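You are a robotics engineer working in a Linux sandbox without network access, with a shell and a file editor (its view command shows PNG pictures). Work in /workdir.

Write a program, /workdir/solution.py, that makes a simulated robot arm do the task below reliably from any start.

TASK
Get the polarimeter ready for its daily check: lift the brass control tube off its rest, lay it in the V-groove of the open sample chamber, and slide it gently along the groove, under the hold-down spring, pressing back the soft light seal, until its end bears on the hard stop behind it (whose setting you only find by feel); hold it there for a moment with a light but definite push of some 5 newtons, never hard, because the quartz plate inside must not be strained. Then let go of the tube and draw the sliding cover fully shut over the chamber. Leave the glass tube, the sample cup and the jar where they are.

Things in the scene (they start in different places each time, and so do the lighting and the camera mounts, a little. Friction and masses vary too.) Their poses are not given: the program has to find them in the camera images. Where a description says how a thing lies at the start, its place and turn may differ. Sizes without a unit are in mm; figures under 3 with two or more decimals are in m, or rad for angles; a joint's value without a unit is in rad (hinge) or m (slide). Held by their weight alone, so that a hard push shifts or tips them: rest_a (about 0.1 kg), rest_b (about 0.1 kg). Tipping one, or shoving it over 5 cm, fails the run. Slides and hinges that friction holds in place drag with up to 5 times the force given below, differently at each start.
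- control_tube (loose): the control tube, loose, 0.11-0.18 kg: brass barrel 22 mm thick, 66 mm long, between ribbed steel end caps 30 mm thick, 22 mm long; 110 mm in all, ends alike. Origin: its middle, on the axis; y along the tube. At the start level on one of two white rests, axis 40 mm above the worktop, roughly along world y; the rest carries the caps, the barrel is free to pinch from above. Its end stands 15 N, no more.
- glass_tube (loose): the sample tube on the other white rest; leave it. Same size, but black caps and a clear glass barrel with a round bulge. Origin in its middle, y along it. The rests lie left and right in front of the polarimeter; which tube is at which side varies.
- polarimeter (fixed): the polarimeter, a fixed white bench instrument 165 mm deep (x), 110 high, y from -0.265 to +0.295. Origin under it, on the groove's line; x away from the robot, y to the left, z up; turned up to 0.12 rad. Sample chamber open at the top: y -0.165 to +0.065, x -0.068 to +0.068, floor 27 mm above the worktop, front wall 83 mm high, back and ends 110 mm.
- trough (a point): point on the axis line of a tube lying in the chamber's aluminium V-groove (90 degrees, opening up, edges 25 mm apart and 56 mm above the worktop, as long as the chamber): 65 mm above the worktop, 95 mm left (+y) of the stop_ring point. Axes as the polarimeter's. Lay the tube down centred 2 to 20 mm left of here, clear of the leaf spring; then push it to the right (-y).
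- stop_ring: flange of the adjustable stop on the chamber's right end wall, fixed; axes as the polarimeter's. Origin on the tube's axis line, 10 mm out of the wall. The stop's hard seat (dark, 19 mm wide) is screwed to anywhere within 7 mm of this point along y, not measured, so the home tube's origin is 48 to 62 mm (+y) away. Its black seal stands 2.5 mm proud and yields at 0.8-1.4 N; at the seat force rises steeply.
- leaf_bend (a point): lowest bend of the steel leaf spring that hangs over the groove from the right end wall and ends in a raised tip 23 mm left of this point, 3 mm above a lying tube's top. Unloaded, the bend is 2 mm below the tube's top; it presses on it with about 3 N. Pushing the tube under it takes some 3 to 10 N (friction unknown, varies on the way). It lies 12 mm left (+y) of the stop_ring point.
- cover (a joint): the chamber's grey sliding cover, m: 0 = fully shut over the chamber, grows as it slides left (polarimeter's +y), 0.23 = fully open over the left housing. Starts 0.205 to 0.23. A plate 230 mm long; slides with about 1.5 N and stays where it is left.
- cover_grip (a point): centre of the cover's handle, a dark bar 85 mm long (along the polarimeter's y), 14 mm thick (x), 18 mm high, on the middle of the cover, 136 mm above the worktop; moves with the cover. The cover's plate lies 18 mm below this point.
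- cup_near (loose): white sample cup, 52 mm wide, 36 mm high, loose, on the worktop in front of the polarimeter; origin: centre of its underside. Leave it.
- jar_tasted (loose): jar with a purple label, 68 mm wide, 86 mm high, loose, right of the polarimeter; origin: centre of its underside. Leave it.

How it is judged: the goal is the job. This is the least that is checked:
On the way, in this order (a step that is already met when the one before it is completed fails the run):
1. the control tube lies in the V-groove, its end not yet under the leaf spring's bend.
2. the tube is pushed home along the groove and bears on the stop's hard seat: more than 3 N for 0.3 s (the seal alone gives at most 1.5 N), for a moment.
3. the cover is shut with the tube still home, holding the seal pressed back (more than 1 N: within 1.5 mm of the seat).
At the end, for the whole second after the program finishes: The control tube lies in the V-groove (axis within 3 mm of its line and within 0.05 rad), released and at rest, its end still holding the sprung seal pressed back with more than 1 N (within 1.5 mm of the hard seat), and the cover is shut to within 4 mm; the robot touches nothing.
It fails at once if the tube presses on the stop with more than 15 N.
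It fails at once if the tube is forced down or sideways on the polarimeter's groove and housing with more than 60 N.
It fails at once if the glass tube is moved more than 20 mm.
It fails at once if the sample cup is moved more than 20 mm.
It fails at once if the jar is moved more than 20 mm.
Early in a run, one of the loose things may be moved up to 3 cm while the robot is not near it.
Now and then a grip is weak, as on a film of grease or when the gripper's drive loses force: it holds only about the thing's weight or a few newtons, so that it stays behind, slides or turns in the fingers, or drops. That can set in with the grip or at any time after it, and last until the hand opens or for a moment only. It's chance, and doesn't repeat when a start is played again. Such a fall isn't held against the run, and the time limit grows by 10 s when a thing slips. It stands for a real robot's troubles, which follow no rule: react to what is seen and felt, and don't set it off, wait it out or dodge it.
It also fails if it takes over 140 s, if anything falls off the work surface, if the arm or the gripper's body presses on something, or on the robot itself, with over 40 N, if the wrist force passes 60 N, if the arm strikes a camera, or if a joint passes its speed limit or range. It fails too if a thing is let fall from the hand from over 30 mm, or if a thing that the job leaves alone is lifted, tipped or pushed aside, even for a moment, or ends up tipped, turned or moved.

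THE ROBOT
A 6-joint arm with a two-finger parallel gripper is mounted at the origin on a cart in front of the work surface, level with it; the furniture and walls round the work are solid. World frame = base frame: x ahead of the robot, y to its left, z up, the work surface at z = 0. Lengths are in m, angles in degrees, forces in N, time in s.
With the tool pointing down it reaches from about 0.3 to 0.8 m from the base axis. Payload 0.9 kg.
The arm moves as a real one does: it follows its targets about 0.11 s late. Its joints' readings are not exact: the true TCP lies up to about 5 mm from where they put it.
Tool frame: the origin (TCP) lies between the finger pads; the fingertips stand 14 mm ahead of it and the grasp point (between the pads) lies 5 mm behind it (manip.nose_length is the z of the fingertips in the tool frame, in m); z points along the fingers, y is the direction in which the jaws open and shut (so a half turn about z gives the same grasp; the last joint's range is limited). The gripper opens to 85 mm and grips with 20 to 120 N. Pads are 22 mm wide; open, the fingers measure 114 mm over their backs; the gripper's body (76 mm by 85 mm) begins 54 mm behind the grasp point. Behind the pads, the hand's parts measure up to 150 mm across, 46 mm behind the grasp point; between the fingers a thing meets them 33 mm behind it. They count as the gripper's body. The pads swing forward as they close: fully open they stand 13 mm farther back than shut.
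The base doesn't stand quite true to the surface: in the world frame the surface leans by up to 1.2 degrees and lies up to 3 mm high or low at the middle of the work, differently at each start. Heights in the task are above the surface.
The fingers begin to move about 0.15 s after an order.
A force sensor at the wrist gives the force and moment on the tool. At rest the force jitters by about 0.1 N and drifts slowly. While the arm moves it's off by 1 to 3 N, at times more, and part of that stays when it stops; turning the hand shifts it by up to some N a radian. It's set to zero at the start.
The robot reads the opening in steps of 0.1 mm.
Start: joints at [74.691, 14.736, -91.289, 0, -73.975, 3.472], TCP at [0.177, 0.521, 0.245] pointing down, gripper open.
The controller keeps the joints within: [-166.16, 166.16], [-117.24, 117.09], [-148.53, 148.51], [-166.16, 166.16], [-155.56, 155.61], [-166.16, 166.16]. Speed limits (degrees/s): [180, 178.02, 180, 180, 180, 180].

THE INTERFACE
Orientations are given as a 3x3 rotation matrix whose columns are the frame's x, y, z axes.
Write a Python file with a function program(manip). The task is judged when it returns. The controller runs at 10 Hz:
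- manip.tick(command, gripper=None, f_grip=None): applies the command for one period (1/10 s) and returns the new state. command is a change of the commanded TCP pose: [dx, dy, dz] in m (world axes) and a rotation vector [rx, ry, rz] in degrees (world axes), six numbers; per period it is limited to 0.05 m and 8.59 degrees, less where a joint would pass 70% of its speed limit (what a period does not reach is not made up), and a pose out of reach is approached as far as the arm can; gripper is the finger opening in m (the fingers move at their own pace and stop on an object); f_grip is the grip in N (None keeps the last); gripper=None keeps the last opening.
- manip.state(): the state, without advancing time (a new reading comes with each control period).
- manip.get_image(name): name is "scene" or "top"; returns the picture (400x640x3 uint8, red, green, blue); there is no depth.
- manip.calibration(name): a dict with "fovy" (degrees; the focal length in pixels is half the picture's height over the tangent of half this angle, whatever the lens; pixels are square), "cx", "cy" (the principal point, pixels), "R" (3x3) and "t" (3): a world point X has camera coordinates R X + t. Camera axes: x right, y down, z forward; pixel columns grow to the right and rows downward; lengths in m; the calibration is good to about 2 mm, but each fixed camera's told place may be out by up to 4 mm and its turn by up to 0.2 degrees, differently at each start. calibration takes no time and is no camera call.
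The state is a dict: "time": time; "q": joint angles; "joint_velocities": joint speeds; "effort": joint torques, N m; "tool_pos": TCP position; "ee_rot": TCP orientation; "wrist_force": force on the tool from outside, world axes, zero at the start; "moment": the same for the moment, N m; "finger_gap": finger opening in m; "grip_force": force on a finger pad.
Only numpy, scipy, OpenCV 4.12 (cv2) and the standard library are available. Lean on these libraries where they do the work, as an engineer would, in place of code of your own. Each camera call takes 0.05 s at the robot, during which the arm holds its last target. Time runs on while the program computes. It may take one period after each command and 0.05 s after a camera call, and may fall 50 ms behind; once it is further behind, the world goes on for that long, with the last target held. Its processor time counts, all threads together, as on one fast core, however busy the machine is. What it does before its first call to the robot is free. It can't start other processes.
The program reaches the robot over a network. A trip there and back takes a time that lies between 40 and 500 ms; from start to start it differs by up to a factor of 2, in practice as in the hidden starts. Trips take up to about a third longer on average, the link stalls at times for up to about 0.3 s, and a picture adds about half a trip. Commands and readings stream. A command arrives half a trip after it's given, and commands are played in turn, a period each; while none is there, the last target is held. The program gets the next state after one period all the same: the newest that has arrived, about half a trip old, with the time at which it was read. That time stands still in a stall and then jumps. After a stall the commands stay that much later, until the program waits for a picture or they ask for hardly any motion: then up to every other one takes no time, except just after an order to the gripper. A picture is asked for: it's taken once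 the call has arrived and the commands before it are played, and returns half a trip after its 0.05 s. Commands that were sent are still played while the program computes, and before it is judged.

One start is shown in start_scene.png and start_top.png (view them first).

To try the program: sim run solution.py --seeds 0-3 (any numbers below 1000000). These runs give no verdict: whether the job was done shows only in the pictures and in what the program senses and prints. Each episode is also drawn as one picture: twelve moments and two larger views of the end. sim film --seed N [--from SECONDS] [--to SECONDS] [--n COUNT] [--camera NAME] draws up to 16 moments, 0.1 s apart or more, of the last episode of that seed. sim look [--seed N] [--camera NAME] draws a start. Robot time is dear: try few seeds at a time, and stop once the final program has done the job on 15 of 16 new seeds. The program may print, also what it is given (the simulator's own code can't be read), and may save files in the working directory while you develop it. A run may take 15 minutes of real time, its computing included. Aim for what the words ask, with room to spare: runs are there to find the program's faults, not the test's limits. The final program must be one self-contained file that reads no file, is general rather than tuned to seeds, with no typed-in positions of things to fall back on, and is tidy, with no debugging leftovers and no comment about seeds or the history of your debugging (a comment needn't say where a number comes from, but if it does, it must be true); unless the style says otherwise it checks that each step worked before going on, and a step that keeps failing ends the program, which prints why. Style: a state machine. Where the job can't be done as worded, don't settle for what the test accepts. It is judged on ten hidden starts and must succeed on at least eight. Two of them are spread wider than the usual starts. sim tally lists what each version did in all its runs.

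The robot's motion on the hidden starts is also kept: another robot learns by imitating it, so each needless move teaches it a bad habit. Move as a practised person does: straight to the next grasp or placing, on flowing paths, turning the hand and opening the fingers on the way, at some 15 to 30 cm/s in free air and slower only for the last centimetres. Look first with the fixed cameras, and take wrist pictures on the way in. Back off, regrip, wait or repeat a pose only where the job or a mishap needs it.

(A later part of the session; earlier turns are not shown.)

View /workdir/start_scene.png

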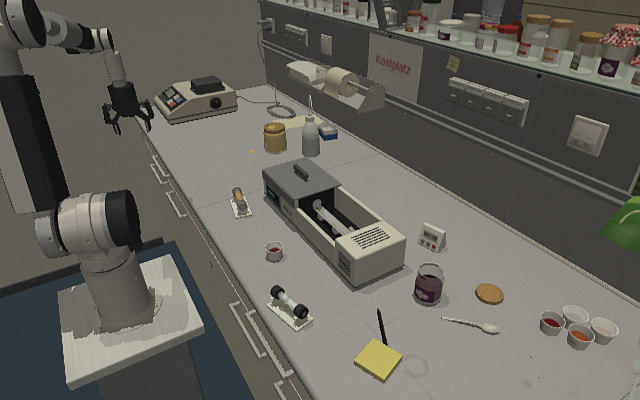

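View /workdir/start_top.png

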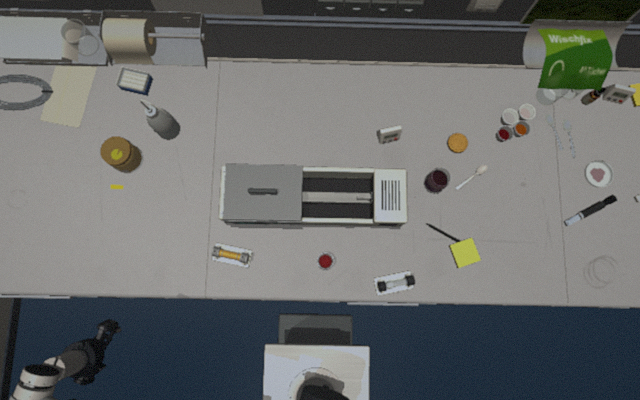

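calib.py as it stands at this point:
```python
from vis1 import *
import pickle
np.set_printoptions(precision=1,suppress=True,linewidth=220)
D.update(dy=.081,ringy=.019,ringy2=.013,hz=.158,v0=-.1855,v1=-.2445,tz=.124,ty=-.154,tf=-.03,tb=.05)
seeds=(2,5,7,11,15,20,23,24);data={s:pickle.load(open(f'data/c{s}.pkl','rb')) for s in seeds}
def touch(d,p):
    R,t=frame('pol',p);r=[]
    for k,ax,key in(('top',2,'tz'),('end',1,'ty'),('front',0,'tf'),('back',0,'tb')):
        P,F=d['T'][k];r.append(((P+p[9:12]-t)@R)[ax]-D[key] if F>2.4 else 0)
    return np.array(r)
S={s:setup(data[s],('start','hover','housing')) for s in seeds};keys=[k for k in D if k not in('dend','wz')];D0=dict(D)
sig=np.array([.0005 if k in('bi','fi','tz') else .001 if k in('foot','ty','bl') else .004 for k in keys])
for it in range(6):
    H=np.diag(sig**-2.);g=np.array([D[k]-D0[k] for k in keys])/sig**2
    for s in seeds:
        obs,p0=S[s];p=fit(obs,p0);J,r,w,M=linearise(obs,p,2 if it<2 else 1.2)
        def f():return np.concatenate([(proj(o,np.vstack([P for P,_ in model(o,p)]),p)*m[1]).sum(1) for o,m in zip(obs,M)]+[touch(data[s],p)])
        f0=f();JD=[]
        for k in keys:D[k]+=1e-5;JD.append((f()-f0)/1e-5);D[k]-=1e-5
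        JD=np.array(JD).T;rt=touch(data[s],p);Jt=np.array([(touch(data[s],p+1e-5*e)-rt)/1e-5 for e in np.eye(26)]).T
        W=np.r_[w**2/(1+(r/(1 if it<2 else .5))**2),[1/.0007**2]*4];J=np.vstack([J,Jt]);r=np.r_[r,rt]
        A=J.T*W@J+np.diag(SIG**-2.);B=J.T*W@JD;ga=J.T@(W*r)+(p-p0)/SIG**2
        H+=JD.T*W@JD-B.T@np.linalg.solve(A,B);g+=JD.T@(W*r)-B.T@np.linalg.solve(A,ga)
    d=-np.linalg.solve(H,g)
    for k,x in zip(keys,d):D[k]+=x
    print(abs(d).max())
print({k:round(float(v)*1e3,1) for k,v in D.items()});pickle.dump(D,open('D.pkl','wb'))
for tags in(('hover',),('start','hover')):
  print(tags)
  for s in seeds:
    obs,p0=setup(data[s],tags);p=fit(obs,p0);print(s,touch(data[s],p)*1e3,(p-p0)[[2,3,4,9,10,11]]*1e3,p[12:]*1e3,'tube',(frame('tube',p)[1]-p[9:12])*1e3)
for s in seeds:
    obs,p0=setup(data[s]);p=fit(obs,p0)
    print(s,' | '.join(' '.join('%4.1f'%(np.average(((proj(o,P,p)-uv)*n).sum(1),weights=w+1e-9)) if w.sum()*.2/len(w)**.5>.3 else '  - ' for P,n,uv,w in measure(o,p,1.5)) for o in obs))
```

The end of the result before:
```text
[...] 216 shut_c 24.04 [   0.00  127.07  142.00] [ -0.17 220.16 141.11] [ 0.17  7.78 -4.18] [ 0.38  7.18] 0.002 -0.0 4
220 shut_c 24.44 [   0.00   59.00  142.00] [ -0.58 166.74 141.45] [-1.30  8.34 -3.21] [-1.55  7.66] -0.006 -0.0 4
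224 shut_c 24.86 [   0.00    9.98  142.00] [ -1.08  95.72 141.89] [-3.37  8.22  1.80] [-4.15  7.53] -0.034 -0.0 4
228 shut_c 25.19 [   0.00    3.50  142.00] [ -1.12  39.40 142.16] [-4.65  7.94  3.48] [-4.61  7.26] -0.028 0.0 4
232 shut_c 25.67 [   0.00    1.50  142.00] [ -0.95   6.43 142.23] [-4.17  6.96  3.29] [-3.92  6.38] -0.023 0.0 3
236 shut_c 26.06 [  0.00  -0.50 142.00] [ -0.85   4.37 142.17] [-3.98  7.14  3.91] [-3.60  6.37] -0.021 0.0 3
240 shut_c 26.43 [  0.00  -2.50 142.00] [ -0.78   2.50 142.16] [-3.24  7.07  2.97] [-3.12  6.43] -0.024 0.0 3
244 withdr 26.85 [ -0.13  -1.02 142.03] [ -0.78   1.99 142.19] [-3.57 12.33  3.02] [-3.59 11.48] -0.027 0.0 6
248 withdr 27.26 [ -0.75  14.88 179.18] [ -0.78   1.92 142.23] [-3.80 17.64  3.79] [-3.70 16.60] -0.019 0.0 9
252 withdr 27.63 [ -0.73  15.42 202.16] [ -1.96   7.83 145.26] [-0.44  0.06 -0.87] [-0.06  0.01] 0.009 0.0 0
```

```bash
cd /workdir; python3 - <<'E'
s=open('calib.py').read()
s=s.replace("def touch","""for k in(2,7,15):
    r=pickle.load(open(f'data/r{k}.pkl','rb'));r['pics']=[({'survey':'start','approach':'hover'}.get(p[0]),)+p[1:] for p in r['pics']];r['T']=data[k]['T'];data[100+k]=r;seeds+=(100+k,);print(np.degrees(np.arccos(-r['pics'][2][3]['ee_rot'][2,2])))
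D.update(ty=-.154,tb=.0544)
def touch""")
s=s.replace("('start','hover','housing')","('hover',)").replace("not in('dend','wz')","not in('dend','wz','ty','tb','tz','ut','vt','us','vs')").replace("(('hover',),('start','hover'))","(('hover',),)")
open('calib2.py','w').write(s)
open('calib3.py','w').write(s.replace("'tz','ut','vt','us','vs'","'tz'"))
E
python3 calib3.py | cut -c1-700 | head -22;python3 calib2.py| cut -c1-700
```

```text
12.033030496033108
0.032111324681700894
24.04252544275826
0.006669636409176142
0.0006322379348123465
0.0005981663855076956
0.00037567548695922816
0.0001150206209682855
8.539918245025857e-05
{'ut': -4.2, 'vt': -6.6, 'us': -3.4, 'vs': -1.7, 'fis': 69.2, 'bis': 68.1, 'brs': 10.4, 'bln': 34.0, 'bi': 68.5, 'bo': 81.1, 'fi': 67.8, 'foot': 27.0, 'gf': 16.2, 'gn': 15.6, 'gfs': 14.6, 'hy': -166.0, 'hys': -170.5, 'port': 16.5, 'porty': 59.6, 'v0': -187.9, 'v1': -244.1, 'neck': 19.6, 'hz': 159.1, 'body': 37.4, 'rim': 37.5, 'dr': 29.9, 'dy': 78.2, 'dend': 100.0, 'ringy': 17.6, 'ringy2': 13.0, 'ringr': 31.5, 'br': 9.4, 'bl': 32.5, 'wz': 288.0, 'tz': 124.0, 'ty': -154.0, 'tf': -27.6, 'tb': 54.4}
('hover',)
2 [-0.1 -1.4  0.6  0.2] [ 1.7 18.6 -1.   0.8  0.4 -0.1] [-1.5 -0.2 -2.4  0.8  0.1  1.  -0.3 -0.6  0.8  0.3 -1.  -0.5 -0.2  0.1] tube [ 418.9 -161.6   38.9]
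5 [-0.   0.4 -0.4  0. ] [ 1.6 17.  -0.1 -0.   0.5 -0.6] [ 1.4 -1.  -0.5  0.3 -0.1  0.5 -1.4 -0.   0.3  0.3 -0.2  0.2 -0.4 -0.6] tube [371.5 229.8  44.4]
7 [ 1.4 -2.3 -0.8 -0. ] [ 2.4 16.3 -5.9  0.3 -0.4 -0.9] [-0.4 -0.2 -0.9  1.1  0.3 -0.7 -0.3  1.2  0.4  0.4  0.4  0.7 -0.2 -0.3] tube [ 440.  -228.8   37.4]
11 [-0.8  0.4 -0.8 -1.2] [ 0.7 -5.1 -1.7 -1.9  0.2 -0.2] [ 3.2 -0.6 -1.6 -1.2 -0.4 -0.7  1.2  0.2  1.4 -0.9 -0.5 -0.3 -0.  -0.5] tube [462.6 396.1  38.4]
15 [1.6 0.6 2.1 0.8] [-0.8 21.7 -2.7  0.5  0.6  0.7] [ 0.9 -1.8 -1.6 -0.5 -1.  -0.2 -2.1  0.4  0.8  0.4  1.2  0.4 -0.2  0.1] tube [480.4 121.5  41.3]
20 [ 1.3  1.7 -3.3 -2. ] [  3.8 -10.9 -10.2  -0.2  -0.1  -0.2] [ 1.8  1.4 -3.6 -0.5  0.9 -0.3 -1.4 -1.3  0.3  0.3  0.7 -0.7 -0.1 -0.3] tube [409.  259.8  37.7]
23 [ 0.7 -1.5 -1.4  0. ] [ 4.6 -7.4 -5.6  0.3 -0.6 -0.8] [-0.2  0.9 -1.7  0.3  0.7  0.6 -0.5  0.6 -1.   0.6 -0.1 -0.7  0.  -0. ] tube [ 452.7 -179.9   45.5]
24 [ 1.4 -1.6  0.3  0.2] [-0.1 16.6 -4.7 -0.1  0.8 -1.6] [ 0.2 -1.9  0.8 -1.6 -1.4  1.5 -0.1  0.2  2.8 -0.3 -0.3 -1.2  0.1  0.5] tube [ 412.8 -274.2   35.5]
102 [-0.3 -1.2  0.4  0. ] [ 1.8 18.2 -1.7  0.5  0.8 -0.1] [ 0.9 -1.2 -2.8  2.6  0.7  0.9 -2.  -0.6  1.1  0.  -1.8  0.6 -0.8 -1.2] tube [ 418.9 -162.1   38.9]
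107 [ 0.6 -1.3 -0.8  0. ] [ 2.7 15.8 -6.1  0.2 -0.  -1.3] [ 0.8 -1.2 -0.2  2.1  0.6 -0.6 -1.2  1.3  0.4  0.3 -0.3  1.4 -0.7 -0.8] tube [ 439.9 -229.7   38.2]
115 [ 2.3  1.7 -0.1 -1.4] [-0.3 22.8 -3.7 -0.6  1.7  1.6] [ 4.2 -3.  -5.   0.6 -0.8 -0.4 -2.8 -0.7  1.6  0.   0.5  1.9 -0.7 -1.1] tube [482.4 119.4  40.9]
12.033030496033108
0.032111324681700894
24.04252544275826
0.004856245267067417
0.0006803138817780146
0.0006342786679474516
0.00039302072627919423
0.00010420801805948413
2.3641278540208645e-05
{'ut': 0.0, 'vt': 0.0, 'us': 0.0, 'vs': 0.0, 'fis': 69.1, 'bis': 68.3, 'brs': 10.4, 'bln': 34.1, 'bi': 68.6, 'bo': 81.2, 'fi': 67.7, 'foot': 27.1, 'gf': 16.3, 'gn': 15.5, 'gfs': 14.7, 'hy': -165.6, 'hys': -170.1, 'port': 16.6, 'porty': 59.7, 'v0': -187.6, 'v1': -243.7, 'neck': 19.6, 'hz': 159.4, 'body': 37.4, 'rim': 37.5, 'dr': 29.8, 'dy': 78.4, 'dend': 100.0, 'ringy': 17.7, 'ringy2': 13.0, 'ringr': 31.6, 'br': 9.4, 'bl': 32.4, 'wz': 288.0, 'tz': 124.0, 'ty': -154.0, 'tf': -27.6, 'tb': 54.4}
('hover',)
2 [-0.1 -1.5  0.7  0.2] [ 1.9 19.6 -1.2  1.   0.6 -0.1] [-2.6 -0.5 -2.5  1.2 -0.1  1.   0.4 -0.8  0.7  0.4 -1.2 -0.6 -0.2  0.3] tube [ 419.  -161.2   38.9]
5 [ 0.1  0.4 -0.4  0. ] [ 1.8 17.8 -0.4  0.2  0.7 -0.6] [ 0.5 -1.4 -0.7  0.8 -0.2  0.6 -0.9 -0.2  0.2  0.3 -0.6  0.2 -0.5 -0.5] tube [371.6 230.1  44.5]
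7 [ 1.4 -2.4 -0.9 -0.1] [ 2.5 17.1 -6.2  0.5 -0.2 -0.9] [-1.2 -0.6 -0.9  1.7  0.2 -0.7  0.1  1.   0.4  0.4 -0.   0.8 -0.3 -0.3] tube [ 440.3 -228.2   37.3]
11 [-0.7  0.4 -0.9 -1.4] [ 0.8 -4.4 -2.  -1.8  0.4 -0.1] [ 2.4 -1.  -1.8 -0.7 -0.5 -0.4  1.6  0.2  1.2 -0.9 -1.  -0.4 -0.1 -0.5] tube [462.7 396.5  38.6]
15 [1.7 0.7 2.1 0.7] [-0.6 22.6 -3.   0.7  0.9  0.7] [-0.  -2.2 -1.7 -0.  -1.2 -0.1 -1.5  0.2  0.7  0.4  0.9  0.4 -0.2  0.2] tube [480.5 122.   41.5]
20 [ 1.5  1.7 -3.4 -2.2] [  3.9 -10.1 -10.7  -0.    0.2  -0.2] [ 1.   1.  -3.7  0.   0.8 -0.  -0.9 -1.4  0.2  0.3  0.3 -0.7 -0.2 -0.3] tube [409.1 260.2  37.9]
23 [ 0.7 -1.6 -1.5  0. ] [ 4.7 -6.7 -6.   0.5 -0.4 -0.9] [-1.   0.5 -1.8  0.9  0.6  0.6 -0.   0.4 -1.   0.6 -0.4 -0.6 -0.1  0. ] tube [ 452.9 -179.4   45.4]
24 [ 1.4 -1.8  0.2  0. ] [ 0.1 17.4 -4.7  0.1  1.  -1.6] [-0.6 -2.3  0.7 -1.1 -1.5  1.6  0.4  0.1  2.8 -0.3 -0.7 -1.2 -0.1  0.5] tube [ 413.  -273.7   35.4]
102 [-0.2 -1.4  0.4 -0. ] [ 1.9 18.8 -2.1  0.6  1.  -0. ] [ 0.2 -1.6 -2.9  3.2  0.7  0.9 -1.6 -0.7  1.1 -0.  -2.2  0.7 -0.9 -1.2] tube [ 419.1 -161.5   38.8]
107 [ 0.6 -1.5 -0.8 -0.1] [ 2.8 16.7 -6.5  0.4  0.2 -1.3] [-0.  -1.5 -0.1  2.7  0.5 -0.6 -0.8  1.1  0.4  0.2 -0.7  1.4 -0.8 -0.8] tube [ 440.2 -229.2   38.1]
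115 [ 2.4  1.7 -0.  -1.3] [-0.1 23.6 -4.2 -0.4  1.9  1.7] [ 3.4 -3.4 -5.3  1.2 -0.9 -0.2 -2.4 -0.9  1.6  0.   0.1  1.9 -0.8 -1.1] tube [482.6 119.8  41. ]
2 -0.1  0.1  0.0  0.0  0.0  0.1  0.0 |  0.2 -0.1 | -0.1  0.1  0.1 -0.0 | -0.0 -0.0 -0.9 |  0.0 -0.1 -0.0  0.0  0.0  0.0  0.1 -0.0  0.2 | -0.0 -0.1 |  0.0 -0.0 -0.1  0.1 | -0.0 -0.1 -0.0
5  0.1  0.0  0.0 -0.1 -0.0 -0.1 -0.0 |  0.0  0.1 |  0.2 -0.0  0.1 -0.0 |  0.1  0.0  0.0 |  0.0 -0.0  0.2  0.1  0.1 -0.0  0.0 -0.1  0.2 | -0.1 -0.1 | -0.1  0.1  0.1  0.3 | -0.1  0.1  0.0
7 -0.1  0.1 -0.2  0.0  0.0  0.0  0.1 |  0.1  0.0 |  0.0  0.0  0.1  0.3 | -0.1 -0.1  0.1 | -0.0 -0.0 -0.0 -0.1 -0.0 -0.1  0.0  0.0  0.1 | -0.1 -0.2 | -0.0 -0.0  0.0 -0.1 | -0.4 -0.1  0.0
11 -0.0  0.0 -0.1  0.1  0.0  0.2  0.0 |  0.2 -0.0 | -0.1 -0.1 -0.1 -0.1 |  0.1  0.2  0.0 | -0.3 -0.1 -0.0  0.1  0.0  0.0  0.0 -0.1  0.2 |  0.0 -0.1 |  0.0  0.0 -0.1 -0.1 |  0.0  0.0  0.0
15  0.0  0.1 -0.0 -0.1 -0.1 -0.0 -0.1 |  0.0  0.1 | -0.0  0.1 -0.0 -0.0 |  0.1  0.0 -0.0 |  0.0 -0.0 -0.0 -0.0  0.0 -0.0 -0.0 -0.1  0.2 | -0.0 -0.1 |  0.1 -0.0  0.1  0.3 | -0.1 -0.0 -0.0
20 -0.1  0.3 -0.0 -0.0  0.3 -0.3 -0.4 | -0.2  0.2 |  0.0 -0.0 -0.1 -0.1 |  0.4  0.4  0.0 |  0.0  0.1 -0.0  0.0 -0.0 -0.1 -0.1  0.3  0.0 | -0.0  0.1 | -0.0  0.0 -0.0  0.1 | -0.1 -0.0  0.0
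23 -0.1  0.1 -0.0 -0.0  0.2  0.2  0.1 |  0.2 -0.2 | -0.1 -0.0 -0.0 -0.1 | -0.1 -0.1  0.0 | -0.1 -0.1  0.0  0.0 -0.1  0.1  0.1 -0.1  0.0 | -0.1 -0.1 |  0.0  0.0 -0.0  0.0 | -0.4 -0.1  0.0
24 -0.0 -0.1 -0.0 -0.1 -0.2  0.1 -0.2 | -0.1  0.0 | -0.1  0.1 -0.0 -0.1 | -0.1 -0.2 -0.1 | -0.0 -0.1 -0.0 -0.0  0.0 -0.2  0.1 -0.0  0.2 | -0.0 -0.1 |  0.0 -0.1 -0.1 -0.1 | -0.0  0.0  0.1
102 -0.1  0.1  0.1  0.1  0.0  0.1  0.0 |  0.2 -0.1 |  0.0  0.0  0.1  0.0 | -0.1 -0.1  0.5 |  0.0 -0.1 -0.1  0.0  0.0  0.0  0.1  0.1  0.2 | -0.0 -0.1 | -0.0  0.0 -0.0 -0.0 | -0.2  0.1  0.0
107 -0.1  0.1 -0.1  0.0  0.0  0.0  0.0 |  0.1  0.0 |  0.1 -0.0  0.0  0.3 | -0.1 -0.1  0.2 | -0.0 -0.1 -0.0 -0.1 -0.0 -0.1  0.1  0.0  0.1 | -0.1 -0.2 | -0.0 -0.0  0.0 -0.1 | -0.4  0.2 -0.0
115  0.1  0.0  0.1 -0.1 -0.1 -0.1 -0.1 |  0.0  0.2 |  0.1 -0.1 -0.1 -0.1 |  0.3  0.2  0.1 | -0.0 -0.0 -0.1 -0.0 -0.0 -0.0 -0.0 -0.0  0.2 | -0.0 -0.1 | -0.1  0.2  0.1  0.1 | -0.1  0.2  0.2
```

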